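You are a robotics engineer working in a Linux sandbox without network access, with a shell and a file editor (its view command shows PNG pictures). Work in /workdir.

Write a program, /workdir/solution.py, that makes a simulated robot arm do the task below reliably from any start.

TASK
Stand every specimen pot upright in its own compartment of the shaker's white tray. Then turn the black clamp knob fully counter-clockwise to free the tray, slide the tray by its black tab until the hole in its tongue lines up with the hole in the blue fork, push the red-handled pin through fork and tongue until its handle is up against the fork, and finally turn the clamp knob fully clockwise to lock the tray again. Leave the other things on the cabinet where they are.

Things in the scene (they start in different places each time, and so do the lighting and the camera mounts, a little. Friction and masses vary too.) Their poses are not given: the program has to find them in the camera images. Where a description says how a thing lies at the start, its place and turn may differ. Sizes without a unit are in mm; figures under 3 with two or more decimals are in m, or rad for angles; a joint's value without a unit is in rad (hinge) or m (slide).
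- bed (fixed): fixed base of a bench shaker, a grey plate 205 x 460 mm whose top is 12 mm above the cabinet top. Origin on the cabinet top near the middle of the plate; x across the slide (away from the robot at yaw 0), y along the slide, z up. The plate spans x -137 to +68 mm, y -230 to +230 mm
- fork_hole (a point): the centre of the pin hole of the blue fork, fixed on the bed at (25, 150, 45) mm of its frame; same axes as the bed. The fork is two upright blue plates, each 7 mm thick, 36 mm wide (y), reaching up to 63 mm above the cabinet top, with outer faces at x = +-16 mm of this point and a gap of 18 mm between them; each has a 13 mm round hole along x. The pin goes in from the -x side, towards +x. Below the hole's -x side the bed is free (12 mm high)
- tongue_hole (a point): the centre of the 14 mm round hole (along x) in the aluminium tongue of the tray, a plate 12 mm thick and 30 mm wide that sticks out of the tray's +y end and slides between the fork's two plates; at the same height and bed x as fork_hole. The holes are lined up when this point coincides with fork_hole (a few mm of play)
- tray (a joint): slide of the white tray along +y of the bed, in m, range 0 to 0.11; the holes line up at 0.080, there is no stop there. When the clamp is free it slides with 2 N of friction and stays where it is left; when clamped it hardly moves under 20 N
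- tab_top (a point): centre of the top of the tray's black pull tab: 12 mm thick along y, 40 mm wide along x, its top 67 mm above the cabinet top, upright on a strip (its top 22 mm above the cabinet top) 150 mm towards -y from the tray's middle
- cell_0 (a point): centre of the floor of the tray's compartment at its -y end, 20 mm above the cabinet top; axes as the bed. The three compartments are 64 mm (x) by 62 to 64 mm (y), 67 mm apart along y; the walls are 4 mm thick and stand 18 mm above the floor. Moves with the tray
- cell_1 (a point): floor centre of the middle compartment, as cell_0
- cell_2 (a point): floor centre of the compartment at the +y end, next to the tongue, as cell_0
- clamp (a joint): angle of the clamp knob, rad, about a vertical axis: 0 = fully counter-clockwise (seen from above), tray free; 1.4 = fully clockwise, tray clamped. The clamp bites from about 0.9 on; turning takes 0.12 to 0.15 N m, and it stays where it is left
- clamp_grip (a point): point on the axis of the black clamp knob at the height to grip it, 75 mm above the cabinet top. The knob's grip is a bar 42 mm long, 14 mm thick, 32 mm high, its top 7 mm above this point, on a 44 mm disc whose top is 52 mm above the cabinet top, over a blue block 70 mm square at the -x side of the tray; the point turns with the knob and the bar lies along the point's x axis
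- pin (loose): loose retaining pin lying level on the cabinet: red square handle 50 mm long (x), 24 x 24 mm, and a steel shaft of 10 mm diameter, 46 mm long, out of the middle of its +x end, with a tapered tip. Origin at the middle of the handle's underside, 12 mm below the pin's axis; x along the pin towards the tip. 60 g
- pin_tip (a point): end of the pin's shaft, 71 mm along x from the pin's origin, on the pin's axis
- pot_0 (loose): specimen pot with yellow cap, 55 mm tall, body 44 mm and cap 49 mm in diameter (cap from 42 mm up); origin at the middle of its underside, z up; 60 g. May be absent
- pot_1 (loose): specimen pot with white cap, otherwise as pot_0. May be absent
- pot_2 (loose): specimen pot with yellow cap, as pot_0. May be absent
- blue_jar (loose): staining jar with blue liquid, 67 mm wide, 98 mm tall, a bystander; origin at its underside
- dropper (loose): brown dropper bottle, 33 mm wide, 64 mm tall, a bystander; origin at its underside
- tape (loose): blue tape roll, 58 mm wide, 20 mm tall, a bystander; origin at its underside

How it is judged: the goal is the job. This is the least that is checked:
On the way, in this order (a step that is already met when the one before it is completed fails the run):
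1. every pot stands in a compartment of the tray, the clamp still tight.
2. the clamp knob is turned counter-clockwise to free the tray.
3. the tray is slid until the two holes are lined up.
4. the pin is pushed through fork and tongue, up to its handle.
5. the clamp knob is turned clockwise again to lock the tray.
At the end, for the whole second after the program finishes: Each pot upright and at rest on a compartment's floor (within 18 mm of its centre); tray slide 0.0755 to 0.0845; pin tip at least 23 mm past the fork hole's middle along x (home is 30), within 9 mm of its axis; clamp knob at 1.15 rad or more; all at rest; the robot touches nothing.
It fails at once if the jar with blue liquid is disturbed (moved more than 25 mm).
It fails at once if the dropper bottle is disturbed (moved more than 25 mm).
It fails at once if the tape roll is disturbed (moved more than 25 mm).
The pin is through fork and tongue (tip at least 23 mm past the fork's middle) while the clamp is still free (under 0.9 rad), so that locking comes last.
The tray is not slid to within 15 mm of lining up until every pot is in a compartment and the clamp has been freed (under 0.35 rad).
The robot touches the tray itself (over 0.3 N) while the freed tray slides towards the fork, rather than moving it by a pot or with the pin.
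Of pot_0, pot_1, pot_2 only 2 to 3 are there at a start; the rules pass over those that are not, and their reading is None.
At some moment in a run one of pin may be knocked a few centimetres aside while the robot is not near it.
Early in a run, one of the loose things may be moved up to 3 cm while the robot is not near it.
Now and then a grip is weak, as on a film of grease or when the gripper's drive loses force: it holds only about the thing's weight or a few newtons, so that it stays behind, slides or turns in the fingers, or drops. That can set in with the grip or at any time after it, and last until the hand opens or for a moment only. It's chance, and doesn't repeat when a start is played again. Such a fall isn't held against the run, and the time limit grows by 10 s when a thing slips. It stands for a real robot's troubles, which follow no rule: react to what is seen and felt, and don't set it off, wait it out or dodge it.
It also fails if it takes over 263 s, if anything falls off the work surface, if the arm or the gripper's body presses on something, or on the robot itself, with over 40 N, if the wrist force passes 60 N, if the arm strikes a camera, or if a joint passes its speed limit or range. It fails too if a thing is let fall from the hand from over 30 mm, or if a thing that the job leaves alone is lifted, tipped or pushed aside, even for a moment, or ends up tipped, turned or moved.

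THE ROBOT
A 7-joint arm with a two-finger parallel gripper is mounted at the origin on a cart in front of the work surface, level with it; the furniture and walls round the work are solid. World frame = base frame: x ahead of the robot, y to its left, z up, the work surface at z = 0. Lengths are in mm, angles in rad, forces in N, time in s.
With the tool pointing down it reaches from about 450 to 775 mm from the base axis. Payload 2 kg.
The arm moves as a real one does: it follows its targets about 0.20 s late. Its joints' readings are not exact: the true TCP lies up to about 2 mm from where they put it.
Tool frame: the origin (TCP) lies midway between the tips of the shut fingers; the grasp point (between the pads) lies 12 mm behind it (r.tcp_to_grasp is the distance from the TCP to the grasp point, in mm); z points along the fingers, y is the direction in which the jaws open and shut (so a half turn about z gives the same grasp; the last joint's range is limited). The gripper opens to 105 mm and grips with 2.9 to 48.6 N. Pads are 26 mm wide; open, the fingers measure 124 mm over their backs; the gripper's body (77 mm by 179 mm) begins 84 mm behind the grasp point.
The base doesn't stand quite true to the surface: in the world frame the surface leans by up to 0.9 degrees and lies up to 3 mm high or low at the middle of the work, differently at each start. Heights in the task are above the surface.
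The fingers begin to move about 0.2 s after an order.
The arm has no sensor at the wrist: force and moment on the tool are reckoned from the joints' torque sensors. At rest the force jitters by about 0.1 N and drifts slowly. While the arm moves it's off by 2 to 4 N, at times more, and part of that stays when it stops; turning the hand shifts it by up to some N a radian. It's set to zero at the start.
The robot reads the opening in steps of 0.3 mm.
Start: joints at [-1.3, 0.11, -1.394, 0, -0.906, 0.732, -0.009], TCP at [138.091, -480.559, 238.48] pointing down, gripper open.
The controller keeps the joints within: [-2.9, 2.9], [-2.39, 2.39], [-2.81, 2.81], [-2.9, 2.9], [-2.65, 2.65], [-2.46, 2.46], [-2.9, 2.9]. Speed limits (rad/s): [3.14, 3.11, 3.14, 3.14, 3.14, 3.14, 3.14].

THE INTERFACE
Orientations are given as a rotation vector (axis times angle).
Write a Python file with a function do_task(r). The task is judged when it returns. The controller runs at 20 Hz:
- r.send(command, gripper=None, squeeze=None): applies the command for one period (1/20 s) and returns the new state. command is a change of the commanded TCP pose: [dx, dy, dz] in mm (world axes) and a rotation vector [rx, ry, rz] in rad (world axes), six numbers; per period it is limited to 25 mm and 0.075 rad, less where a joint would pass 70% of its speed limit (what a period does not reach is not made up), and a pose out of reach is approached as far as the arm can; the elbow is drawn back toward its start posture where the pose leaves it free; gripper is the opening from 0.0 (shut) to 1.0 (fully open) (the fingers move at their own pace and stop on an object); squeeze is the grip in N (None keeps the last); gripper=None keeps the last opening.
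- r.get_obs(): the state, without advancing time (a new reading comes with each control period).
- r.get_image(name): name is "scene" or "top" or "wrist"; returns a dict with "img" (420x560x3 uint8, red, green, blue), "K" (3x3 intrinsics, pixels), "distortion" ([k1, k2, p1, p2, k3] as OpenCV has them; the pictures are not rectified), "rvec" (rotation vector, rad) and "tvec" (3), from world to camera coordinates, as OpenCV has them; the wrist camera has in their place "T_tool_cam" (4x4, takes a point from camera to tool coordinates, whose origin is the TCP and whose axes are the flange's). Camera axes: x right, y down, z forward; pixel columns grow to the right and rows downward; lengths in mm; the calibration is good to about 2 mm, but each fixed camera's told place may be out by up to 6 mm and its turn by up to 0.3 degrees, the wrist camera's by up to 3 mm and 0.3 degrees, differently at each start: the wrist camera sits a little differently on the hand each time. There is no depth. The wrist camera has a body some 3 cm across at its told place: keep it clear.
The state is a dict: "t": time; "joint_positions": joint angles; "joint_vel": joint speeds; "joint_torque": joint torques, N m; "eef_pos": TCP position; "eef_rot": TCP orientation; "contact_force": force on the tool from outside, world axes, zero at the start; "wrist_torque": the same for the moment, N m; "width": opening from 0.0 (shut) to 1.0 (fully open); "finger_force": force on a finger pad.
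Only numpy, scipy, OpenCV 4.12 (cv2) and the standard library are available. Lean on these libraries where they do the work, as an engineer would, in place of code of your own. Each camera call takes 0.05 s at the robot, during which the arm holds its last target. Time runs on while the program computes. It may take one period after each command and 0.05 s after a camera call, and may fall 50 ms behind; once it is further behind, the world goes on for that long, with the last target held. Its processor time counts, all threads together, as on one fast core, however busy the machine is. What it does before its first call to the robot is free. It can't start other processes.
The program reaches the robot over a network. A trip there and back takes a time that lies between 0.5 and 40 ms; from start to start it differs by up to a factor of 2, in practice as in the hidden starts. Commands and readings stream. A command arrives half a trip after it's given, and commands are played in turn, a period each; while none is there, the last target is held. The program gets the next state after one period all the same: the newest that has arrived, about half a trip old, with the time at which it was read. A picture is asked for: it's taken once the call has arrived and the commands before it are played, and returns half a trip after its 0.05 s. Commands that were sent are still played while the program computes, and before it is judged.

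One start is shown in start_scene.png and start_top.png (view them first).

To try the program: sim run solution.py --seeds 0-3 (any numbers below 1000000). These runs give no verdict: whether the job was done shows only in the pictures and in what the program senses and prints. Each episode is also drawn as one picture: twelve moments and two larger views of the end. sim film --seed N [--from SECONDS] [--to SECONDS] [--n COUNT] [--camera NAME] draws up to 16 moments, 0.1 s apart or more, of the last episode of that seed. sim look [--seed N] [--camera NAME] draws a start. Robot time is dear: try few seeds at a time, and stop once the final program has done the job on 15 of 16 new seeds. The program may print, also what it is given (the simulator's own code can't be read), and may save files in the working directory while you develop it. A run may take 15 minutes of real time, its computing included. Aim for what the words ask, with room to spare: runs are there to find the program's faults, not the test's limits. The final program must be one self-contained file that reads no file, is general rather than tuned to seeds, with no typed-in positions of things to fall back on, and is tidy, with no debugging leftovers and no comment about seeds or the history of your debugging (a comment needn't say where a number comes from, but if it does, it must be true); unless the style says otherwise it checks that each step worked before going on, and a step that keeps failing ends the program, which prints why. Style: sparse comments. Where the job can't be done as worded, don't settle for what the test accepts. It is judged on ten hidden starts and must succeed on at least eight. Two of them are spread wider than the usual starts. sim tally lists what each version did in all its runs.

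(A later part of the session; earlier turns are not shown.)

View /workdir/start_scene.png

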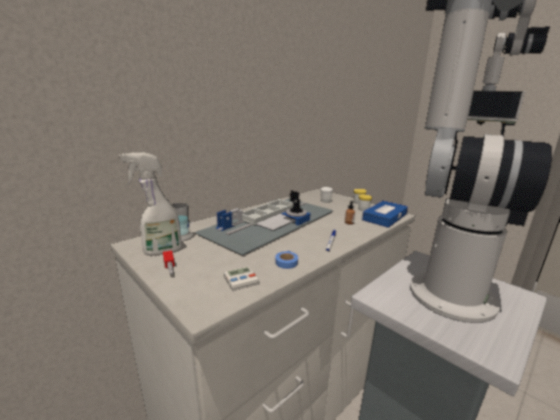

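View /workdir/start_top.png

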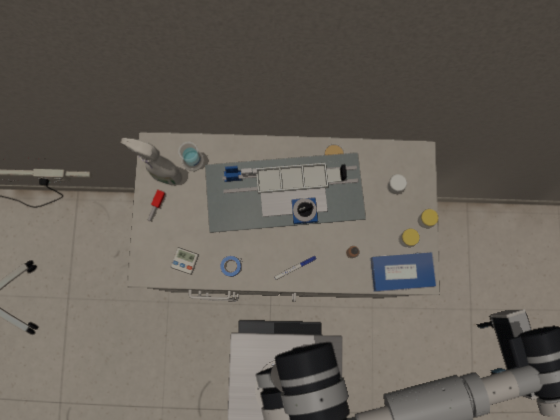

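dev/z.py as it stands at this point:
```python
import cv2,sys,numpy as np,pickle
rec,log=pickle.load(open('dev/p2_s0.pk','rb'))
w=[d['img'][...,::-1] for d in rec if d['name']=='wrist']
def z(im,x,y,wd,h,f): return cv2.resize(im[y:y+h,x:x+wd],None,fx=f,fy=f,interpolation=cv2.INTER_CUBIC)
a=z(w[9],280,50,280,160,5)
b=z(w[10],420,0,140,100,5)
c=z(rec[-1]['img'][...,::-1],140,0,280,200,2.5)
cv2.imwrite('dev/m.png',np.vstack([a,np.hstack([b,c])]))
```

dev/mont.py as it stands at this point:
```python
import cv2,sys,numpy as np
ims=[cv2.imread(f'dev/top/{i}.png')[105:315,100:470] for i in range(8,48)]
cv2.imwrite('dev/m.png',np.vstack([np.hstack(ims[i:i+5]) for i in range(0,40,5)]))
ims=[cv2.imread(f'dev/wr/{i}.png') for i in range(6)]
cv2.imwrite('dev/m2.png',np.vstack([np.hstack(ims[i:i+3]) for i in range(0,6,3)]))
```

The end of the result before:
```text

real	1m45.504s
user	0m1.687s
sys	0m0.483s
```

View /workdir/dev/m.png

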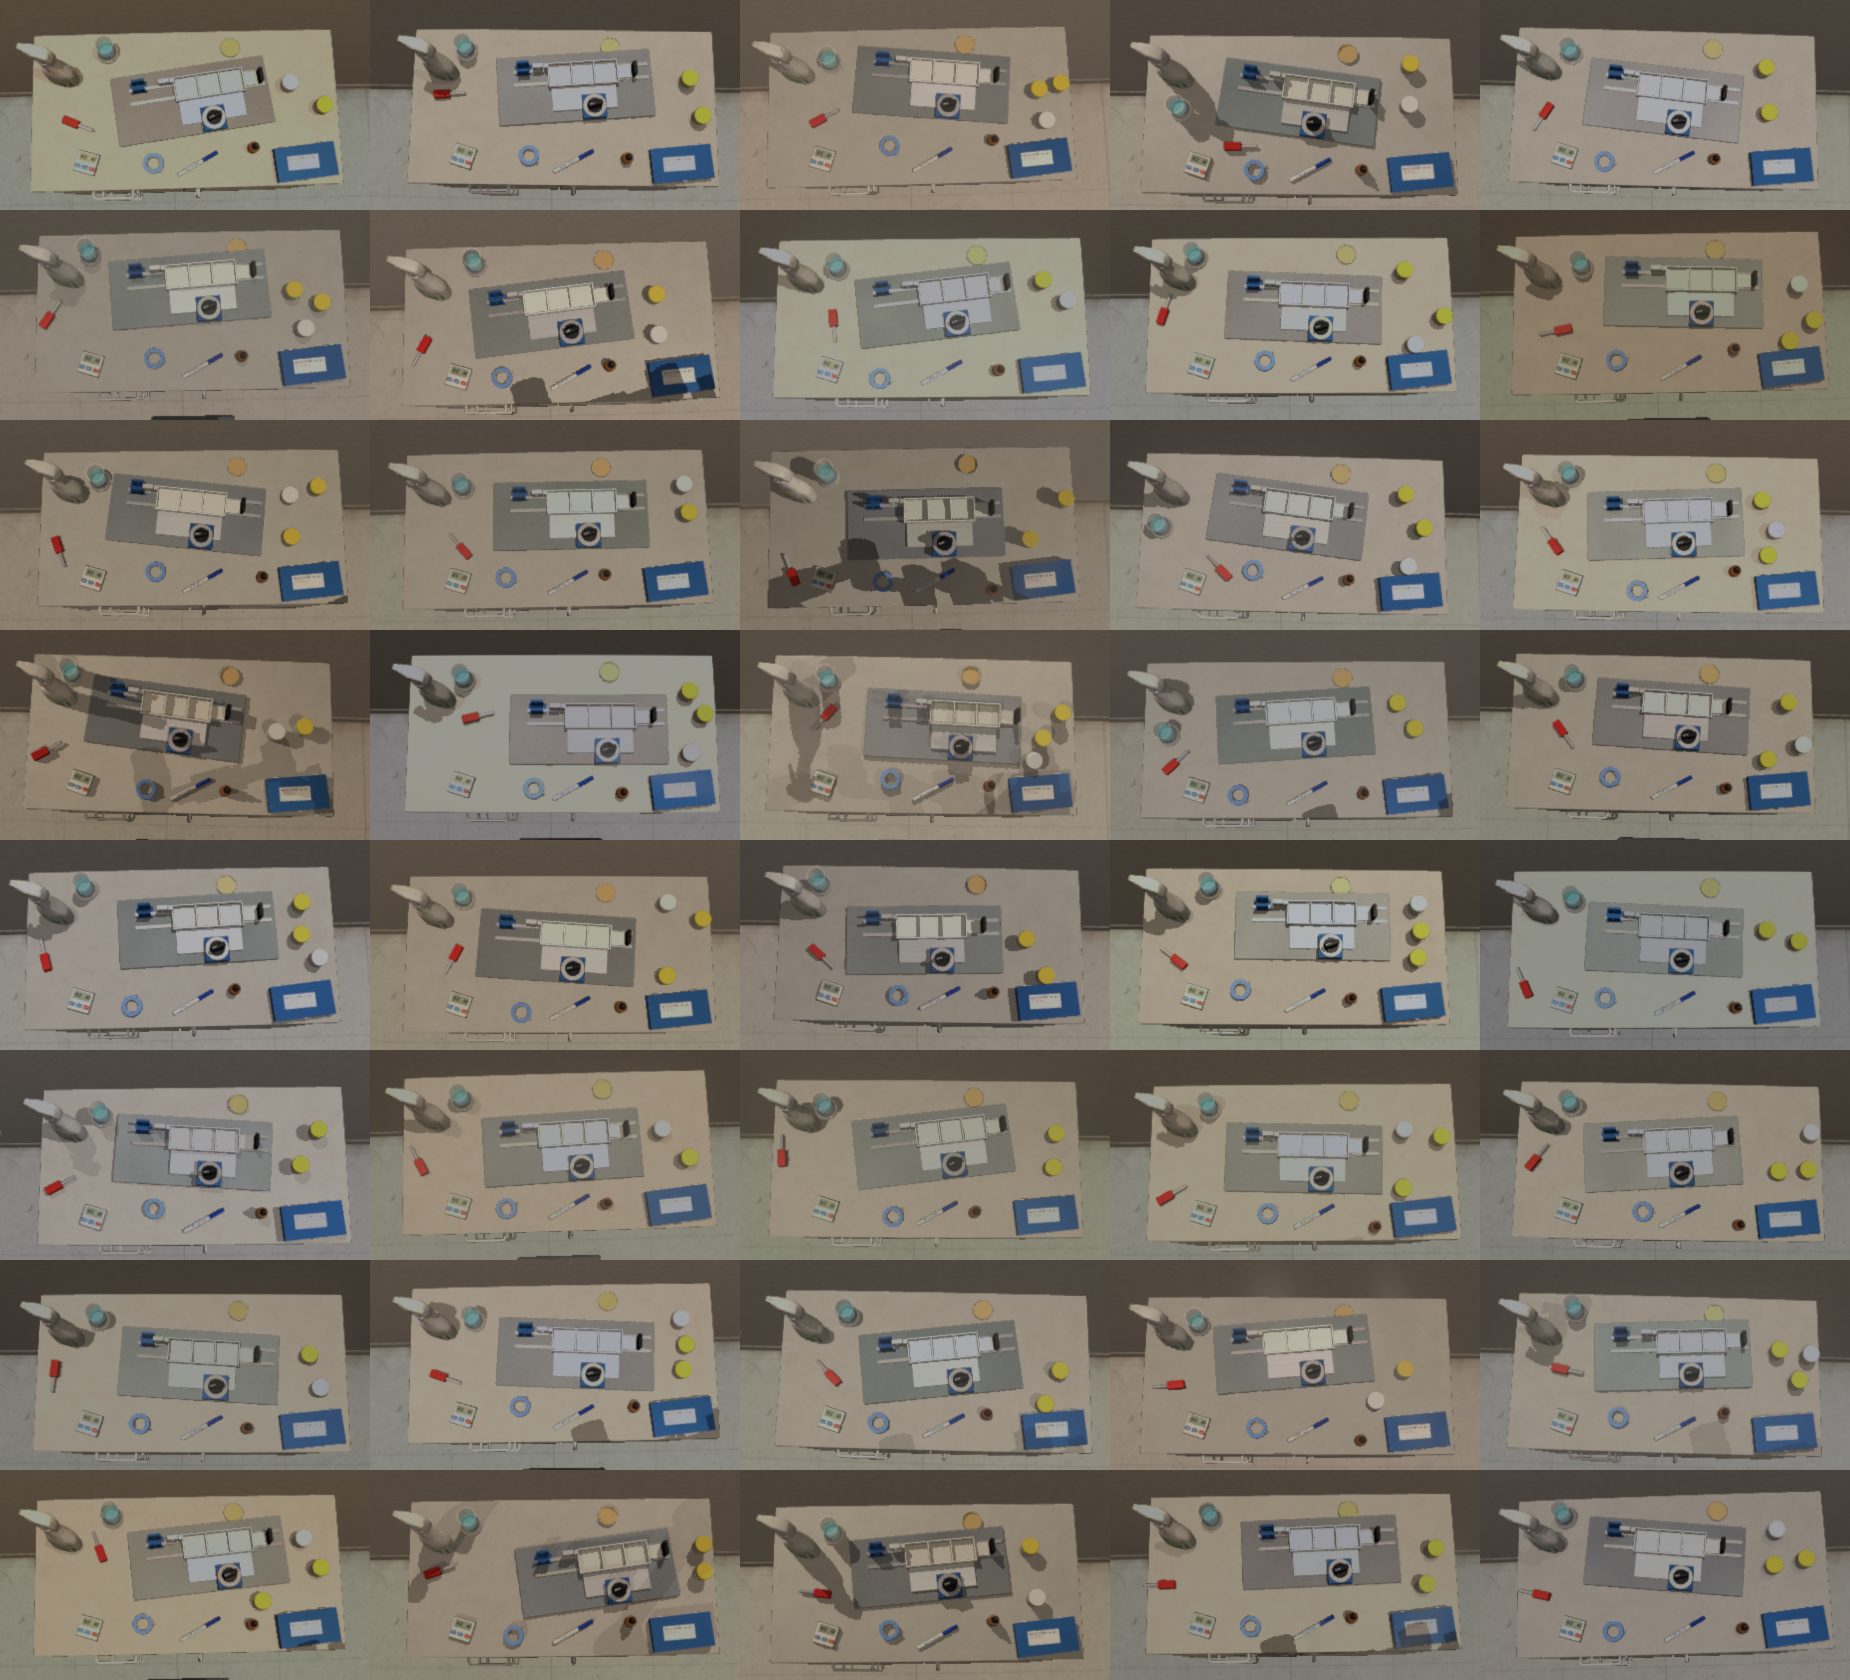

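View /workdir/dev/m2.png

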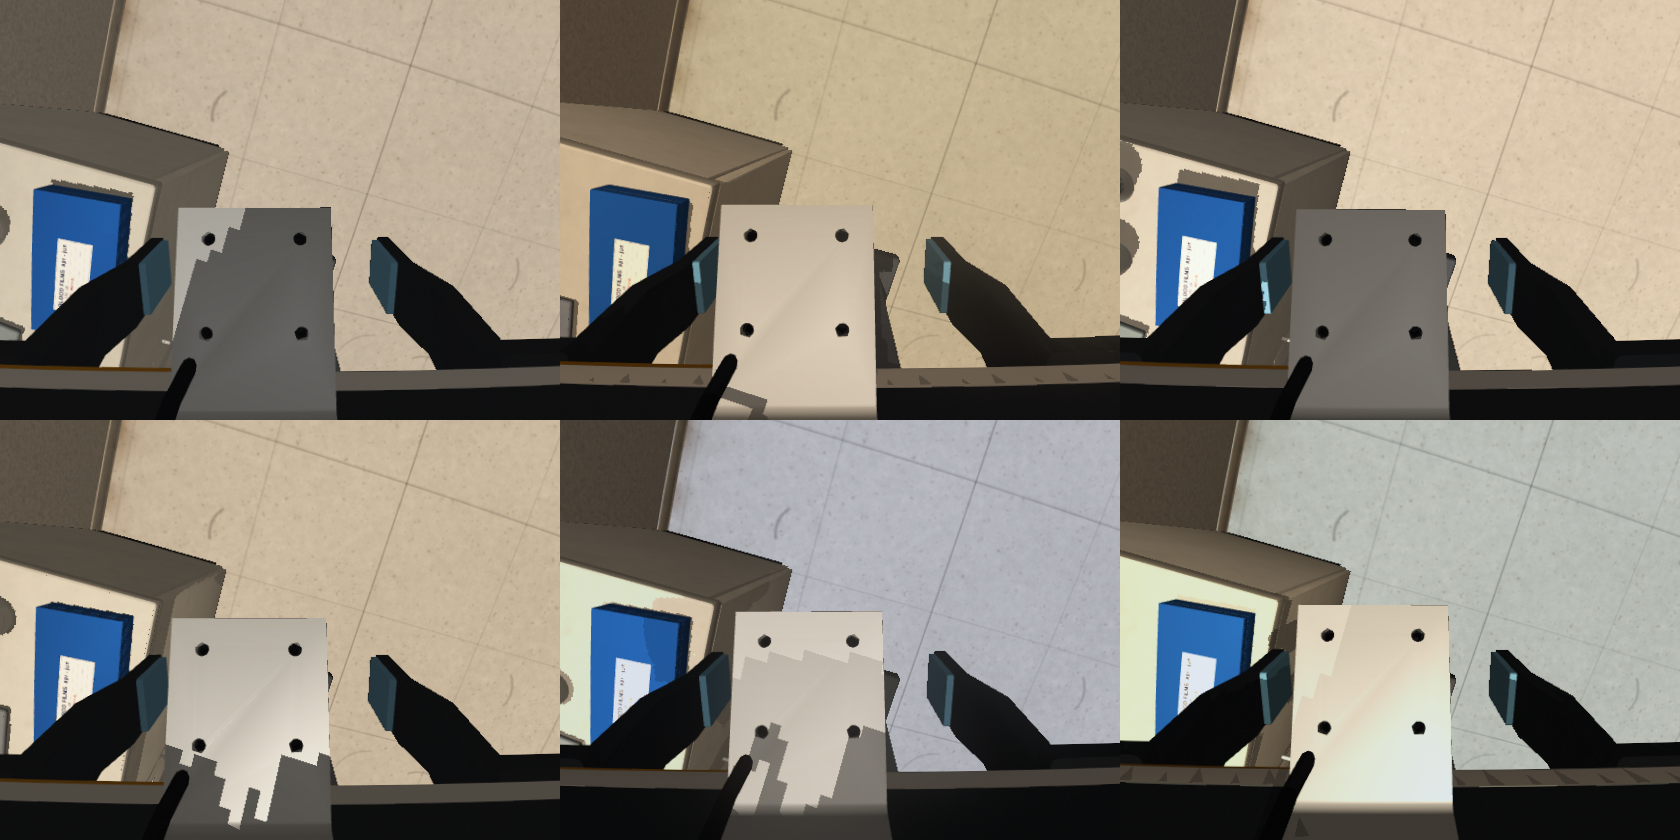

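```bash
cd /workdir; mkdir -p dev/sc; L="0 4 6 9 11 17 20 23 24 25 31 44"; for s in $(seq 0 59); do f=$(sim look --seed $s --camera scene | awk '{print $2}'); mv $f dev/sc/$s.png; done
cat > dev/mont.py <<'E'
import cv2,sys,numpy as np
L=[0,4,6,9,11,17,20,23,24,25,31,44]
z=lambda a,f: cv2.resize(a,None,fx=f,fy=f,interpolation=cv2.INTER_CUBIC)
ims=[np.vstack([z(cv2.imread(f'dev/top/{i}.png')[115:235,110:230],2.5),z(cv2.imread(f'dev/sc/{i}.png')[135:300,95:245],2)]) for i in L]
cv2.imwrite('dev/m.png',np.vstack([np.hstack(ims[i:i+6]) for i in range(0,12,6)]))
E
python3 dev/mont.py
```

View /workdir/dev/m.png

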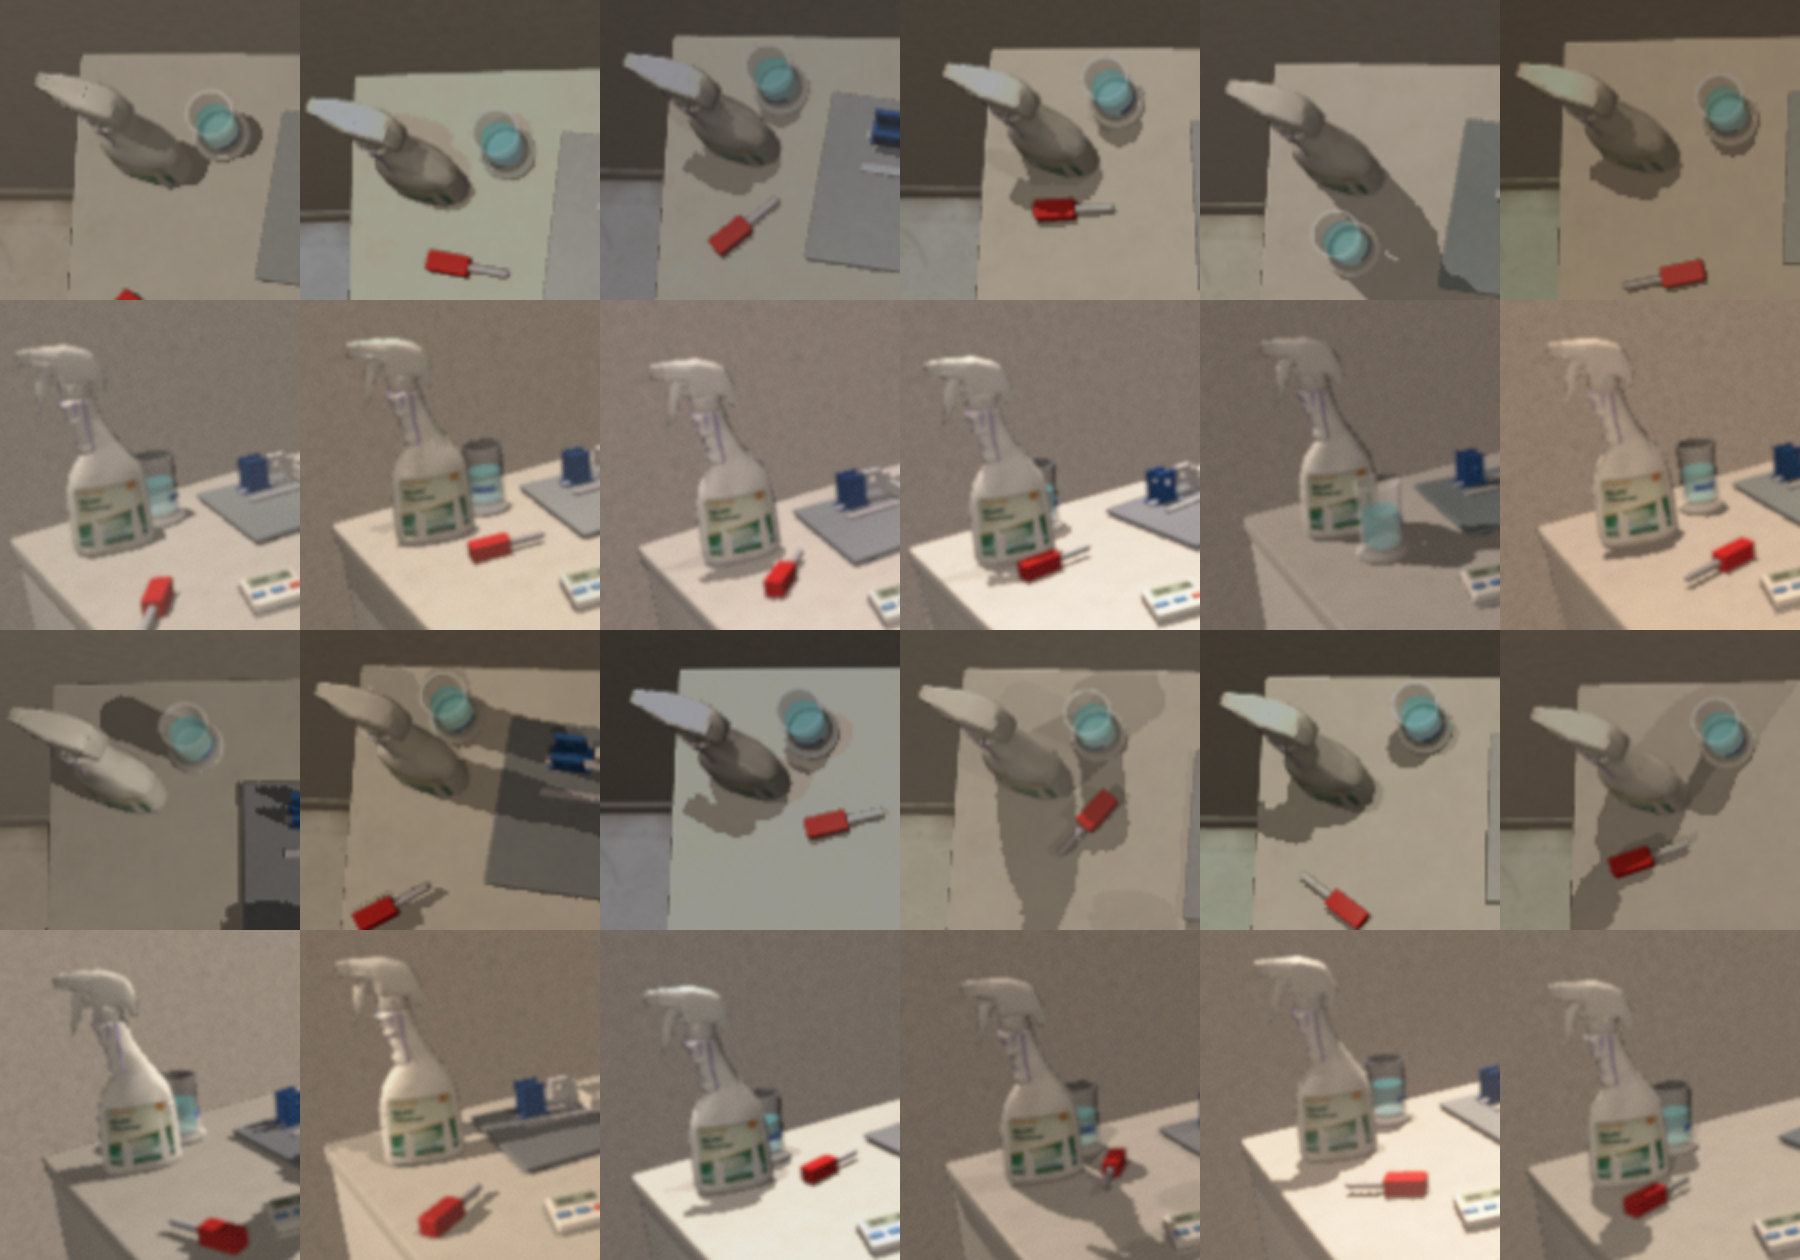

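```bash
cd /workdir; cat > dev/vis.py <<'E'
import cv2, numpy as np
from scipy.optimize import least_squares
from scipy.spatial.transform import Rotation as Rot

def pose(xyz=(0,0,0), rotvec=(0,0,0)):
    T=np.eye(4); T[:3,:3]=cv2.Rodrigues(np.array(rotvec,float))[0]; T[:3,3]=xyz; return T
def apply(T,p): return np.asarray(p,float)@T[:3,:3].T+T[:3,3]
class View:
    def __init__(s,shot,tool=None,fix=np.eye(4)):
        s.img=shot['img'].astype(np.float32); s.K=np.array(shot['K'],float); s.dist=np.array(shot['distortion'],float)
        s.wrist=tool is not None
        s.told=tool@shot['T_tool_cam'] if s.wrist else np.linalg.inv(pose(np.ravel(shot['tvec']),np.ravel(shot['rvec'])))
        s.cam=s.told@fix
    def project(s,p):
        T=np.linalg.inv(s.cam)
        return cv2.projectPoints(apply(T,p).reshape(-1,1,3),np.zeros(3),np.zeros(3),s.K,s.dist)[0][:,0]
    def plan(s,frame,z,xr,yr,res):
        A=np.array([[0,-res,xr[1]],[-res,0,yr[1]],[0,0,z],[0,0,1.]])
        H=(np.linalg.inv(s.cam)@frame@A)[:3]
        size=(int((yr[1]-yr[0])/res)+1,int((xr[1]-xr[0])/res)+1)
        mx,my=cv2.initUndistortRectifyMap(s.K,s.dist,np.linalg.inv(H),np.eye(3),size,cv2.CV_32FC1)
        return cv2.remap(s.img,mx,my,cv2.INTER_CUBIC)
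    def usable(s,uv):
        h=195 if s.wrist else s.img.shape[0]-4
        return (uv[:,0]>4)&(uv[:,0]<s.img.shape[1]-4)&(uv[:,1]>4)&(uv[:,1]<h)
    def contrast(s,uv,n,reach):
        off=np.arange(-reach-1,reach+1.01,0.5); t=n[:,::-1]*[1,-1]
        pr=0
        for k in (-1,0,1):
            q=((uv+k*t)[:,None]+off[:,None]*n[:,None]).astype(np.float32)
            pr=pr+cv2.remap(s.img,q[...,0],q[...,1],cv2.INTER_LINEAR,borderMode=cv2.BORDER_REPLICATE)/3
        g=np.linalg.norm(pr[:,2:]-pr[:,:-2],axis=2)
        return off[1:-1],g,pr.mean(2)[:,1:-1]
    def edges(s,uv,n,reach):
        off,g,lum=s.contrast(uv,n,reach)
        a,b,c=g[:,:-2],g[:,1:-1],g[:,2:]
        rel=b/(lum[:,1:-1]+25)
        sc=np.where((b>=a)&(b>c)&(rel>0.04),np.sqrt(np.minimum(rel,0.5))*np.exp(-(off[1:-1]/reach)**2),0)
        k=sc.argmax(1); i=np.arange(len(k)); a,b,c=a[i,k],b[i,k],c[i,k]
        d=off[1:-1][k]+0.25*(a-c)/np.minimum(a-2*b+c,-1e-6)
        return d,sc[i,k]>0
def rect(x0,x1,y0,y1,z,step=3):
    c=np.array([[x0,y0,z],[x1,y0,z],[x1,y1,z],[x0,y1,z]],float); P=[];D=[]
    for a,b in zip(c,np.roll(c,-1,0)):
        L=np.linalg.norm(b-a); n=max(int((L-3)/step),1)+1
        d=(b-a)/L; P.append(a+np.linspace(1.5,L-1.5,n)[:,None]*d); D.append(np.tile(d,(n,1)))
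    return np.hstack([np.vstack(P),np.vstack(D)])
E
cat > dev/g1.py <<'E'
import sys; sys.path.insert(0,'dev')
from vis import *
import pickle
np.set_printoptions(precision=3,suppress=True,linewidth=160)
rec,log=pickle.load(open('dev/p2_s0.pk','rb'))
V=[View(d,pose(d['o']['eef_pos'],d['o']['eef_rot'])) for d in rec if d['name']=='wrist'][:-1]
M=np.vstack([rect(9,16,132,168,63,1.5),rect(34,41,132,168,63,1.5),rect(-137,68,-230,230,12,6)])
def B(p): return pose(p[:3],[p[4],p[5],0])@pose(rotvec=[0,0,p[3]])
p=np.r_[575,0,0,-0.145,0,0,np.zeros(6)]
def setc(p):
    for v in V: v.cam=v.told@pose(p[6:9],p[9:12])
for reach in (12,10,8,6,4,3,2,2):
    setc(p); ob=[]
    for v in V:
        uv=v.project(apply(B(p),M[:,:3])); t=v.project(apply(B(p),M[:,:3]+M[:,3:]))-uv; t/=np.linalg.norm(t,axis=1)[:,None]; n=t[:,::-1]*[1,-1]
        d,ok=v.edges(uv,n,reach); ok&=v.usable(uv)
        ob.append((v,M[ok,:3],(uv+d[:,None]*n)[ok],n[ok]))
    def f(q):
        setc(q); return np.concatenate([((v.project(apply(B(q),P))-u)*n).sum(1) for v,P,u,n in ob if len(P)]+[q[6:9]/3,q[9:12]/0.004])
    s=least_squares(f,p,loss='cauchy',f_scale=reach/4,x_scale=[1,1,1,.003,.003,.003,1,1,1,.003,.003,.003]); p=s.x
    print(reach,p[:3],np.degrees(p[3:6]),p[6:9],np.degrees(p[9:]),np.median(abs(s.fun)),len(s.fun))
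setc(p); pickle.dump(p,open('dev/g1.pk','wb'))
ims=[]
for v in V:
    im=cv2.resize(v.img[:210,:,::-1],None,fx=1.5,fy=1.5).astype(np.uint8).copy()
    for u in v.project(apply(B(p),M[:,:3])): cv2.circle(im,tuple(np.round((u+.5)*1.5-.5).astype(int)),0,(0,0,255),-1)
    ims.append(im)
ims.append(ims[0]*0)
cv2.imwrite('dev/m.png',np.vstack([np.hstack(ims[i:i+2]) for i in range(0,12,2)]))
E
python3 dev/g1.py
```

View /workdir/dev/m.png

```text
12 [567.03   -1.001  -3.376] [-8.117  2.643  6.05 ] [-5.138 -4.452  0.405] [-0.688  0.981  0.512] 1.474770194357435 1058
10 [566.96   -1.095  -2.939] [-8.049  2.795  5.641] [-4.737 -3.572  0.797] [-0.495  0.86   0.368] 1.2373486334438404 1073
8 [566.701  -1.023  -2.268] [-7.993  3.134  5.955] [-4.269 -3.051  0.637] [-0.43   0.801  0.357] 1.089353514014006 1042
6 [566.806  -0.734  -1.385] [-7.944  3.258  6.278] [-3.124 -2.594  0.126] [-0.317  0.56   0.305] 0.9208469953519436 1003
4 [567.193  -0.229   3.216] [-7.759  2.123  7.026] [-1.178 -2.48  -0.285] [-0.232  0.108  0.068] 0.5805261244103276 979
3 [567.224  -0.237   4.802] [-7.713  1.819  7.211] [-1.181 -2.041 -0.323] [-0.151  0.086  0.028] 0.42564141398672795 930
2 [567.256  -0.18    5.591] [-7.697  1.652  7.243] [-1.141 -1.52  -0.27 ] [-0.053  0.057  0.012] 0.3744793196452681 869
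2 [567.271  -0.172   5.855] [-7.693  1.605  7.243] [-1.147 -1.287 -0.281] [-0.012  0.052  0.011] 0.38336084531041936 872
```

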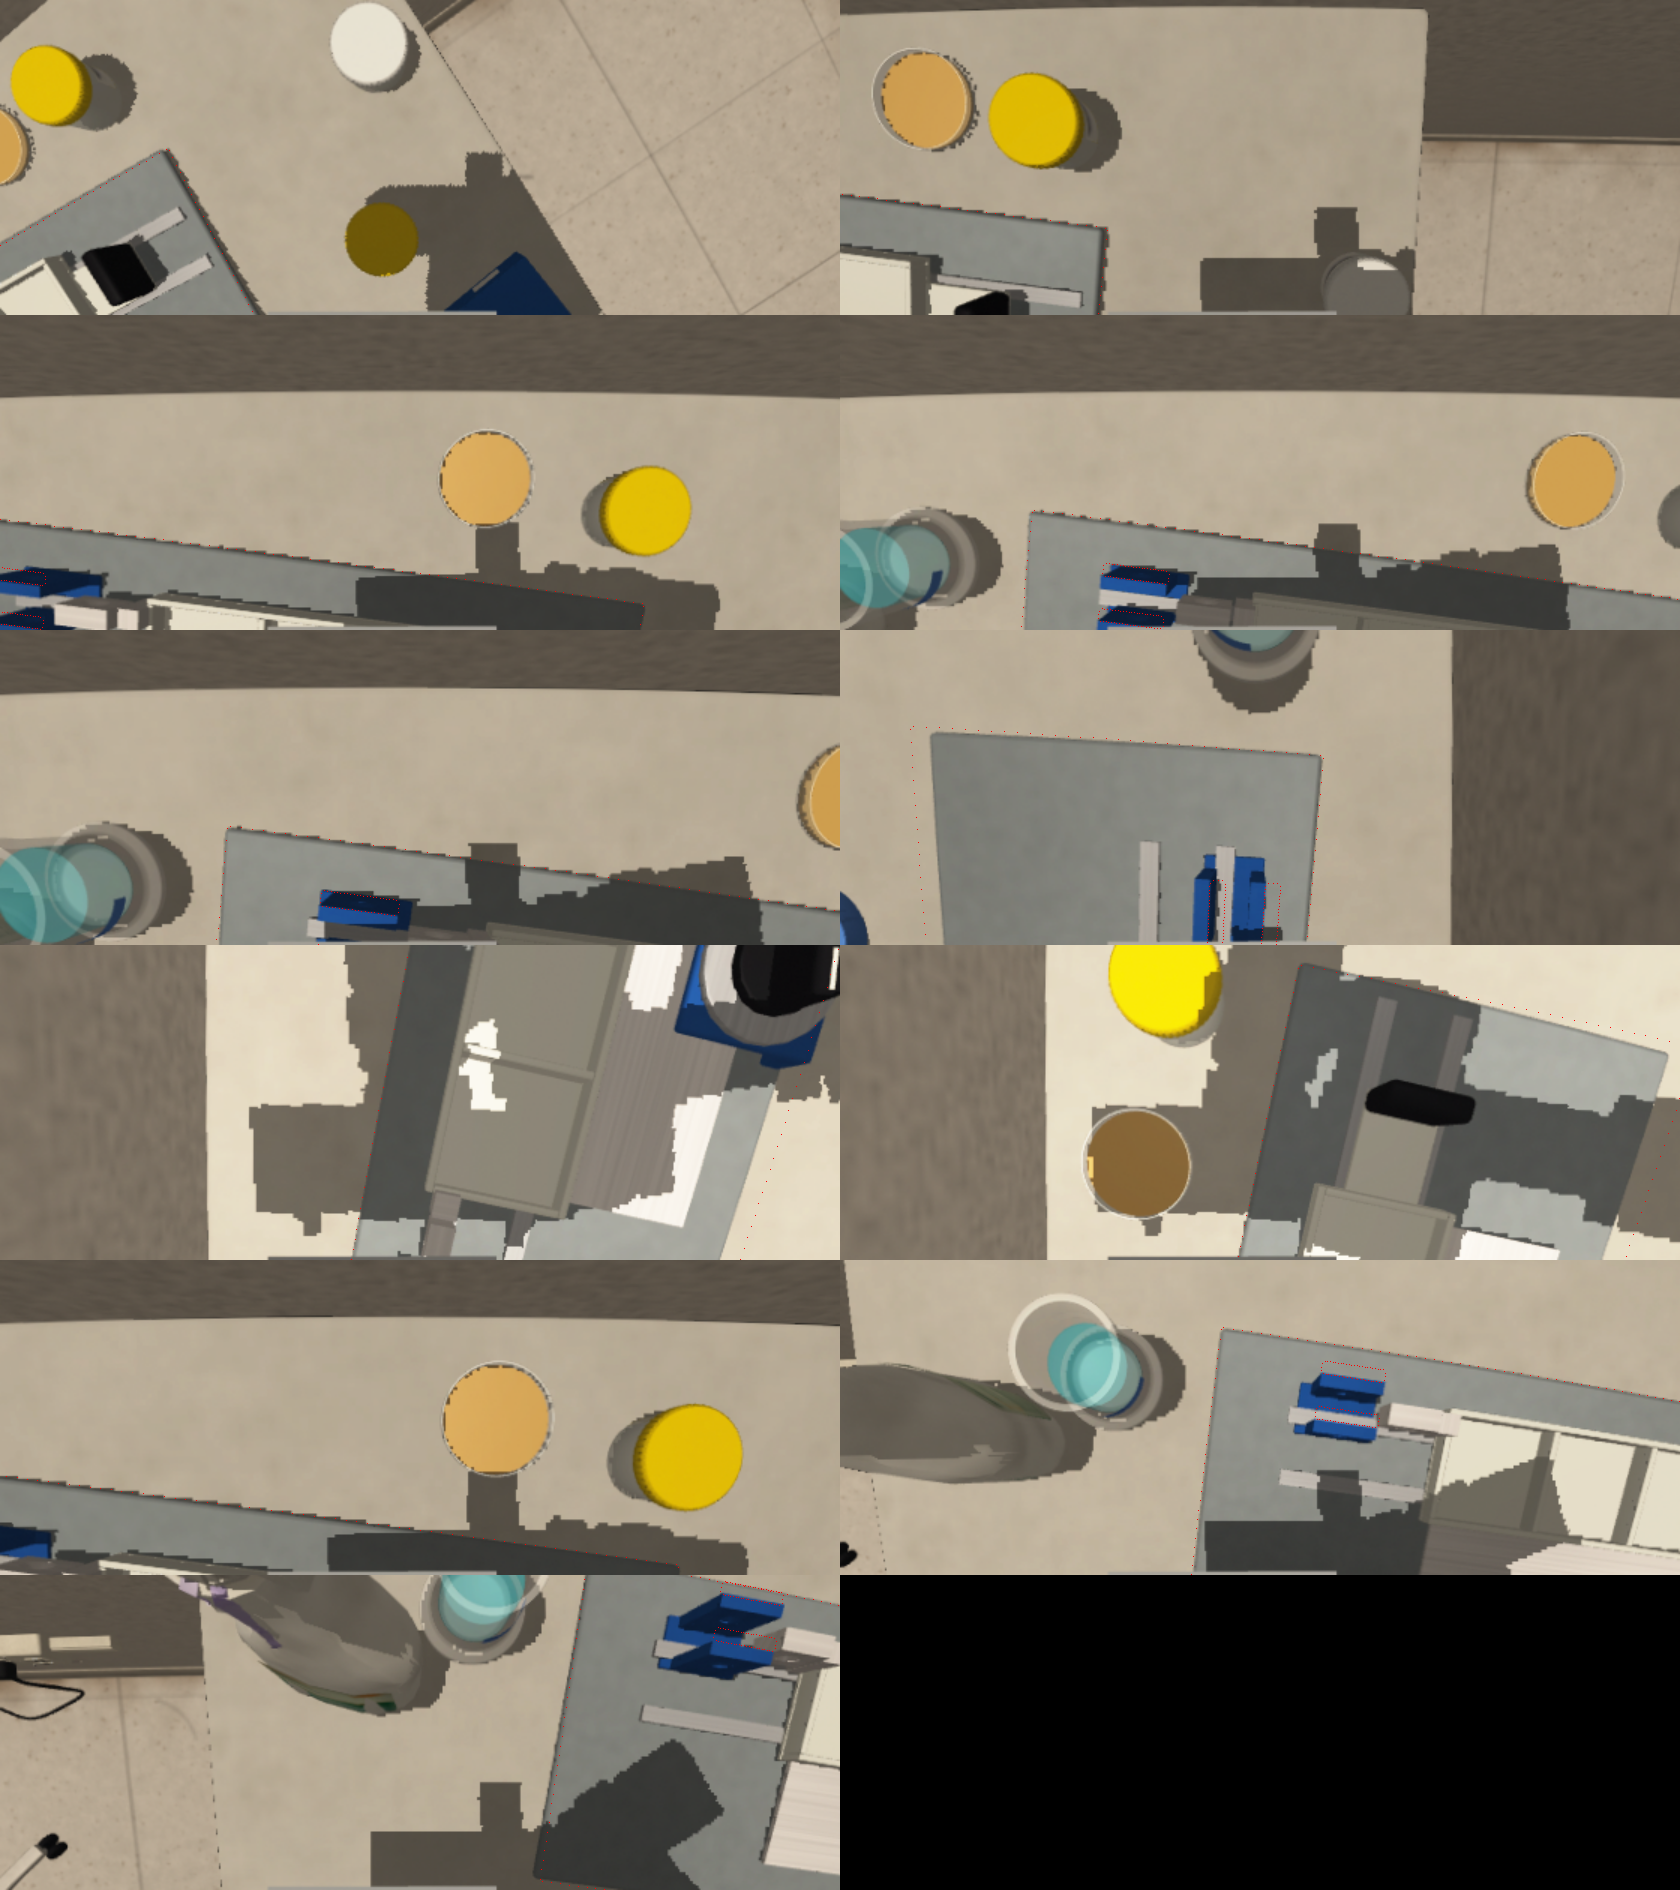

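```bash
cd /workdir; sed -i 's/p=np.r_\[575,0,0,-0.145/p=np.r_[568,0,0,-0.135/; s|+\[q\[6:9\]/3,q\[9:12\]/0.004\])|+[q[6:9]/3,q[9:12]/0.004]) if reach<5 else np.concatenate([((v.project(apply(B(q),P))-u)*n).sum(1) for v,P,u,n in ob if len(P)]+[np.repeat(np.r_[q[4:6]/.005,q[6:9]/3,q[9:12]/0.003,q[2]/3],20)])|' dev/g1.py
cat >> dev/g1.py <<'E'
def grid(v,z,xr,yr,res):
    im=np.clip(v.plan(B(p),z,xr,yr,res)[...,::-1],0,255).astype(np.uint8).copy()
    for x in range(-140,80,10):
        r=int((xr[1]-x)/res); im[r:r+1,::4]=(0,255,0) if 0<=r else 0
        if x%20==0: cv2.putText(im,str(x),(0,r),0,.4,(0,0,255))
    for y in range(-240,240,10):
        c=int((yr[1]-y)/res)
        if c>=0: im[::4,c:c+1]=(0,255,0)
        if y%20==0: cv2.putText(im,str(y),(c,12),0,.4,(0,0,255))
    return im
cv2.imwrite('dev/m2.png',np.vstack([grid(V[9],38,(-60,60),(-230,190),.25),grid(V[9],60,(0,60),(-230,190),.25),grid(V[7],67,(-40,40),(-230,190),.25),grid(V[6],38,(-140,50),(-230,190),.25)]))
E
python3 dev/g1.py
```

View /workdir/dev/m2.png

```text
12 [567.968  -0.273   1.068] [-7.602  0.532  0.148] [-1.233 -0.804  0.939] [ 0.025  0.057 -0.033] 0.41087101727990877 1248
10 [568.034  -0.364   1.142] [-7.607  0.613  0.128] [-1.269 -1.001  0.953] [ 0.011  0.058 -0.043] 0.37611796457125696 1227
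8 [568.016  -0.356   1.131] [-7.609  0.636  0.123] [-1.241 -1.01   0.932] [ 0.008  0.058 -0.041] 0.36829145760391085 1224
6 [568.024  -0.33    1.134] [-7.613  0.672  0.122] [-1.205 -1.04   0.913] [ 0.008  0.054 -0.042] 0.3474012077511058 1223
4 [567.921  -0.349   1.896] [-7.616  0.761  0.267] [-1.606 -1.286  0.052] [-0.066  0.136 -0.026] 0.32708976874788115 1043
3 [567.989  -0.335   2.199] [-7.617  0.724  0.222] [-1.73  -1.084  0.067] [-0.019  0.155 -0.01 ] 0.3101194607327805 1041
2 [568.035  -0.329   2.52 ] [-7.628  0.703  0.16 ] [-1.833 -1.027  0.015] [-0.003  0.167  0.01 ] 0.2827888014151099 1033
2 [568.032  -0.33    2.525] [-7.633  0.705  0.158] [-1.852 -1.056  0.024] [-0.005  0.171  0.017] 0.2755493894614442 1032
```

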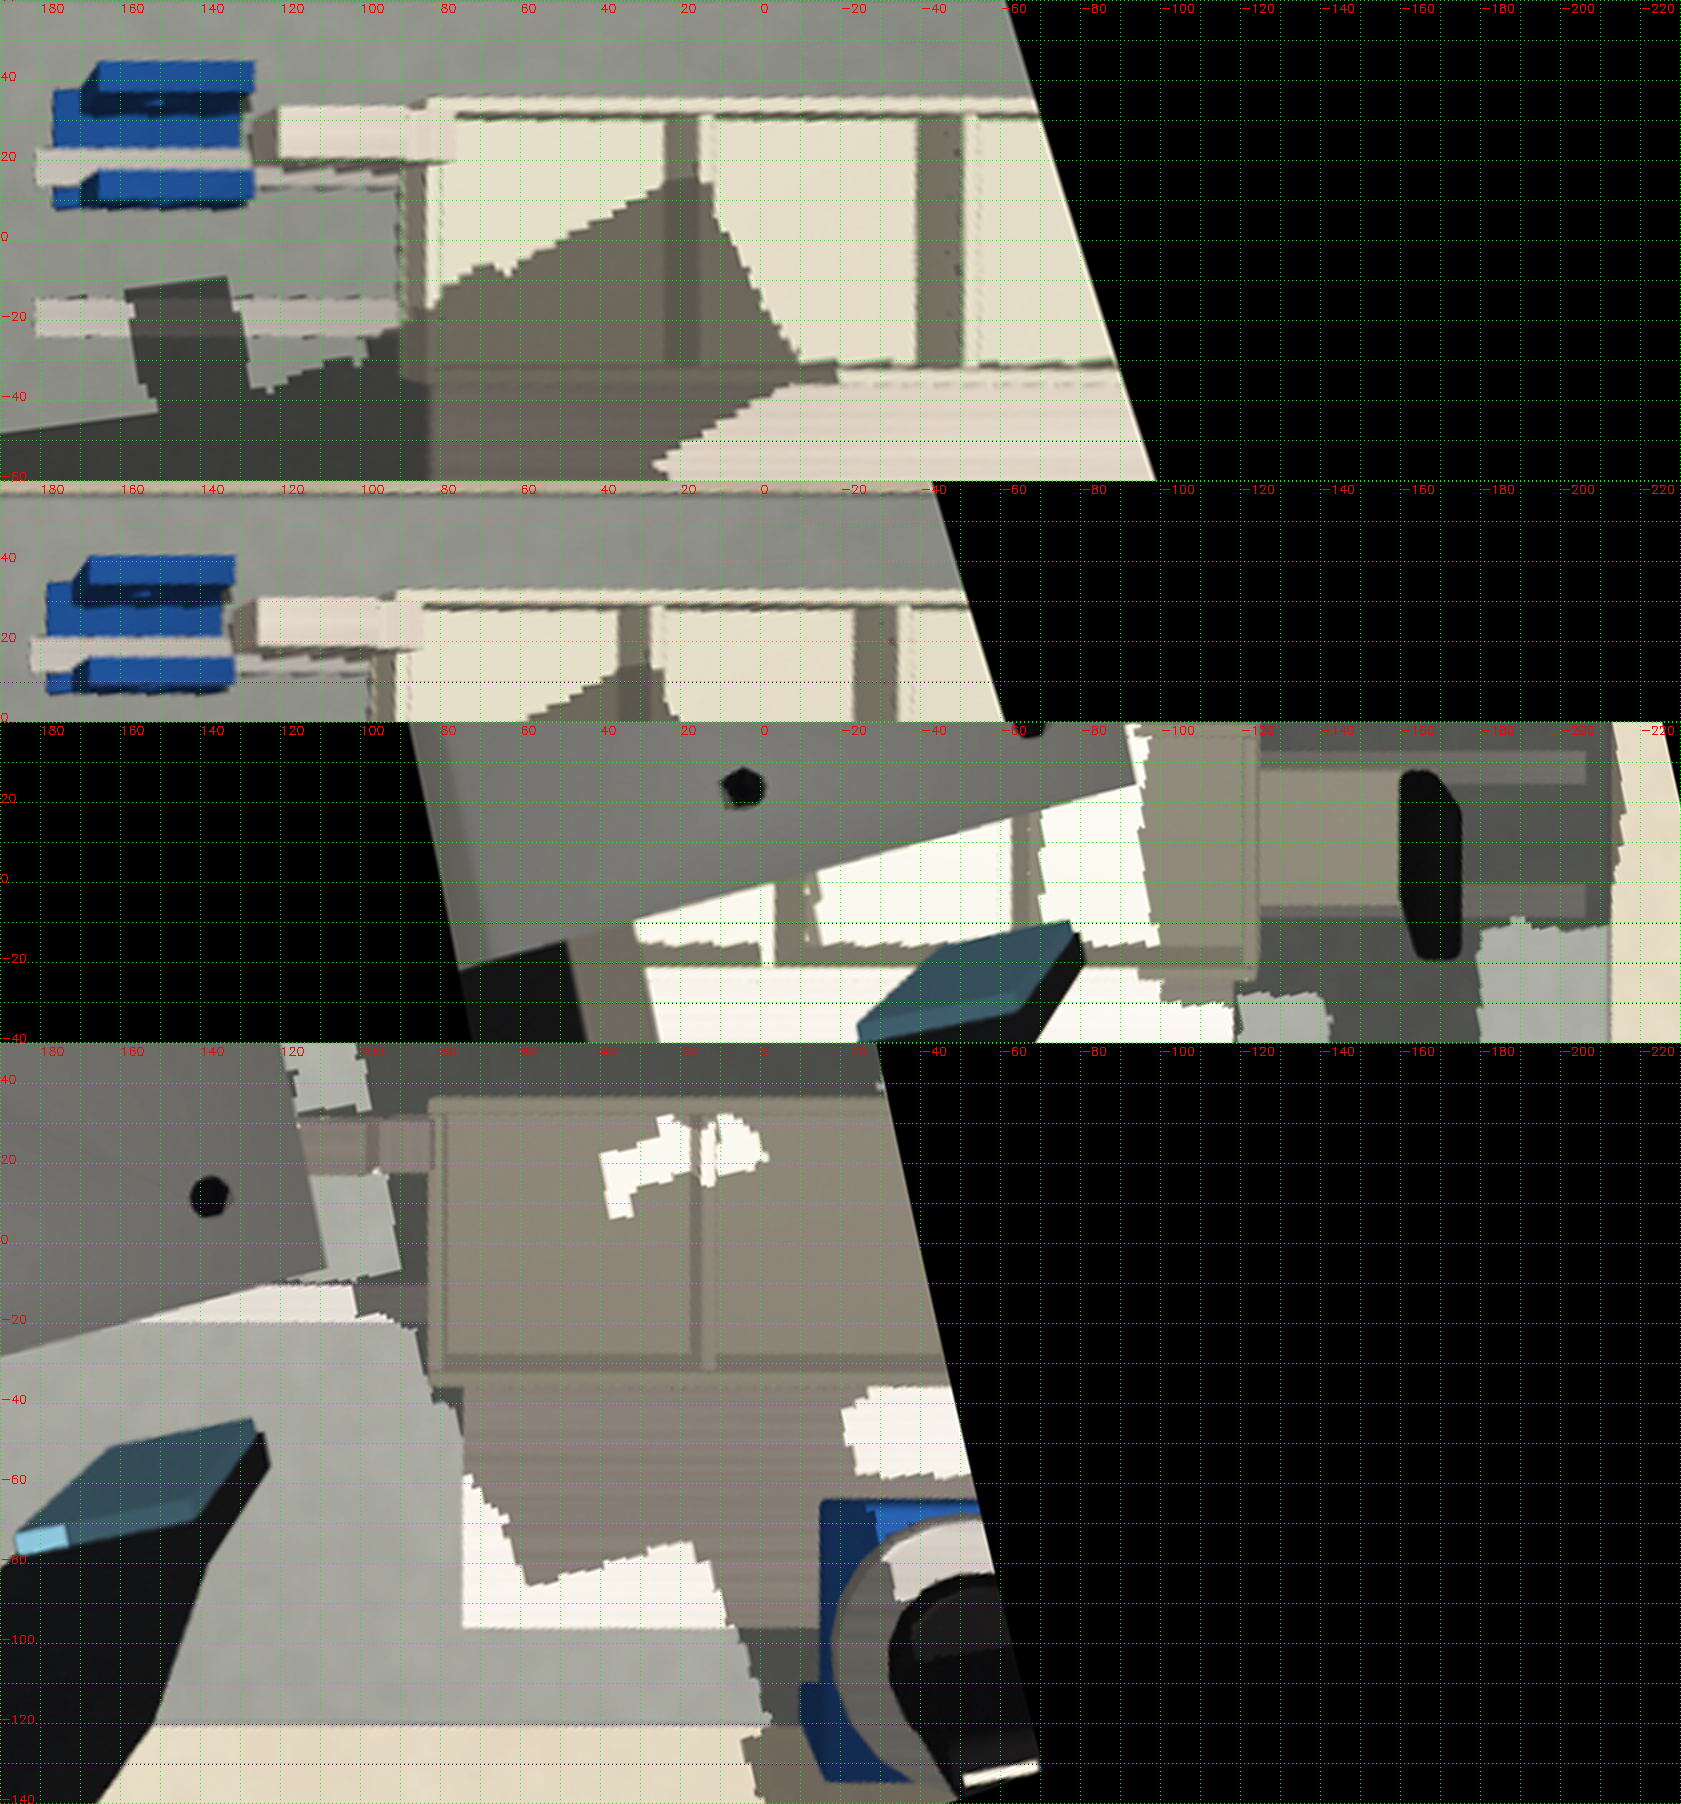

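```bash
cd /workdir; mkdir -p dev/st; cat > dev/p3.py <<'E'
import pickle,os
def do_task(r):
    d={n:r.get_image(n) for n in ('top','scene')}
    pickle.dump(d,open(f'dev/st/{len(os.listdir("dev/st"))}.pk','wb'))
E
for s in $(seq 0 47); do sim run dev/p3.py --seeds $s | head -1; done | tail -3; ls dev/st | wc -l
```

```text
seed 45: ran (1.42 s)
seed 46: ran (1.42 s)
seed 47: ran (1.42 s)
48
```

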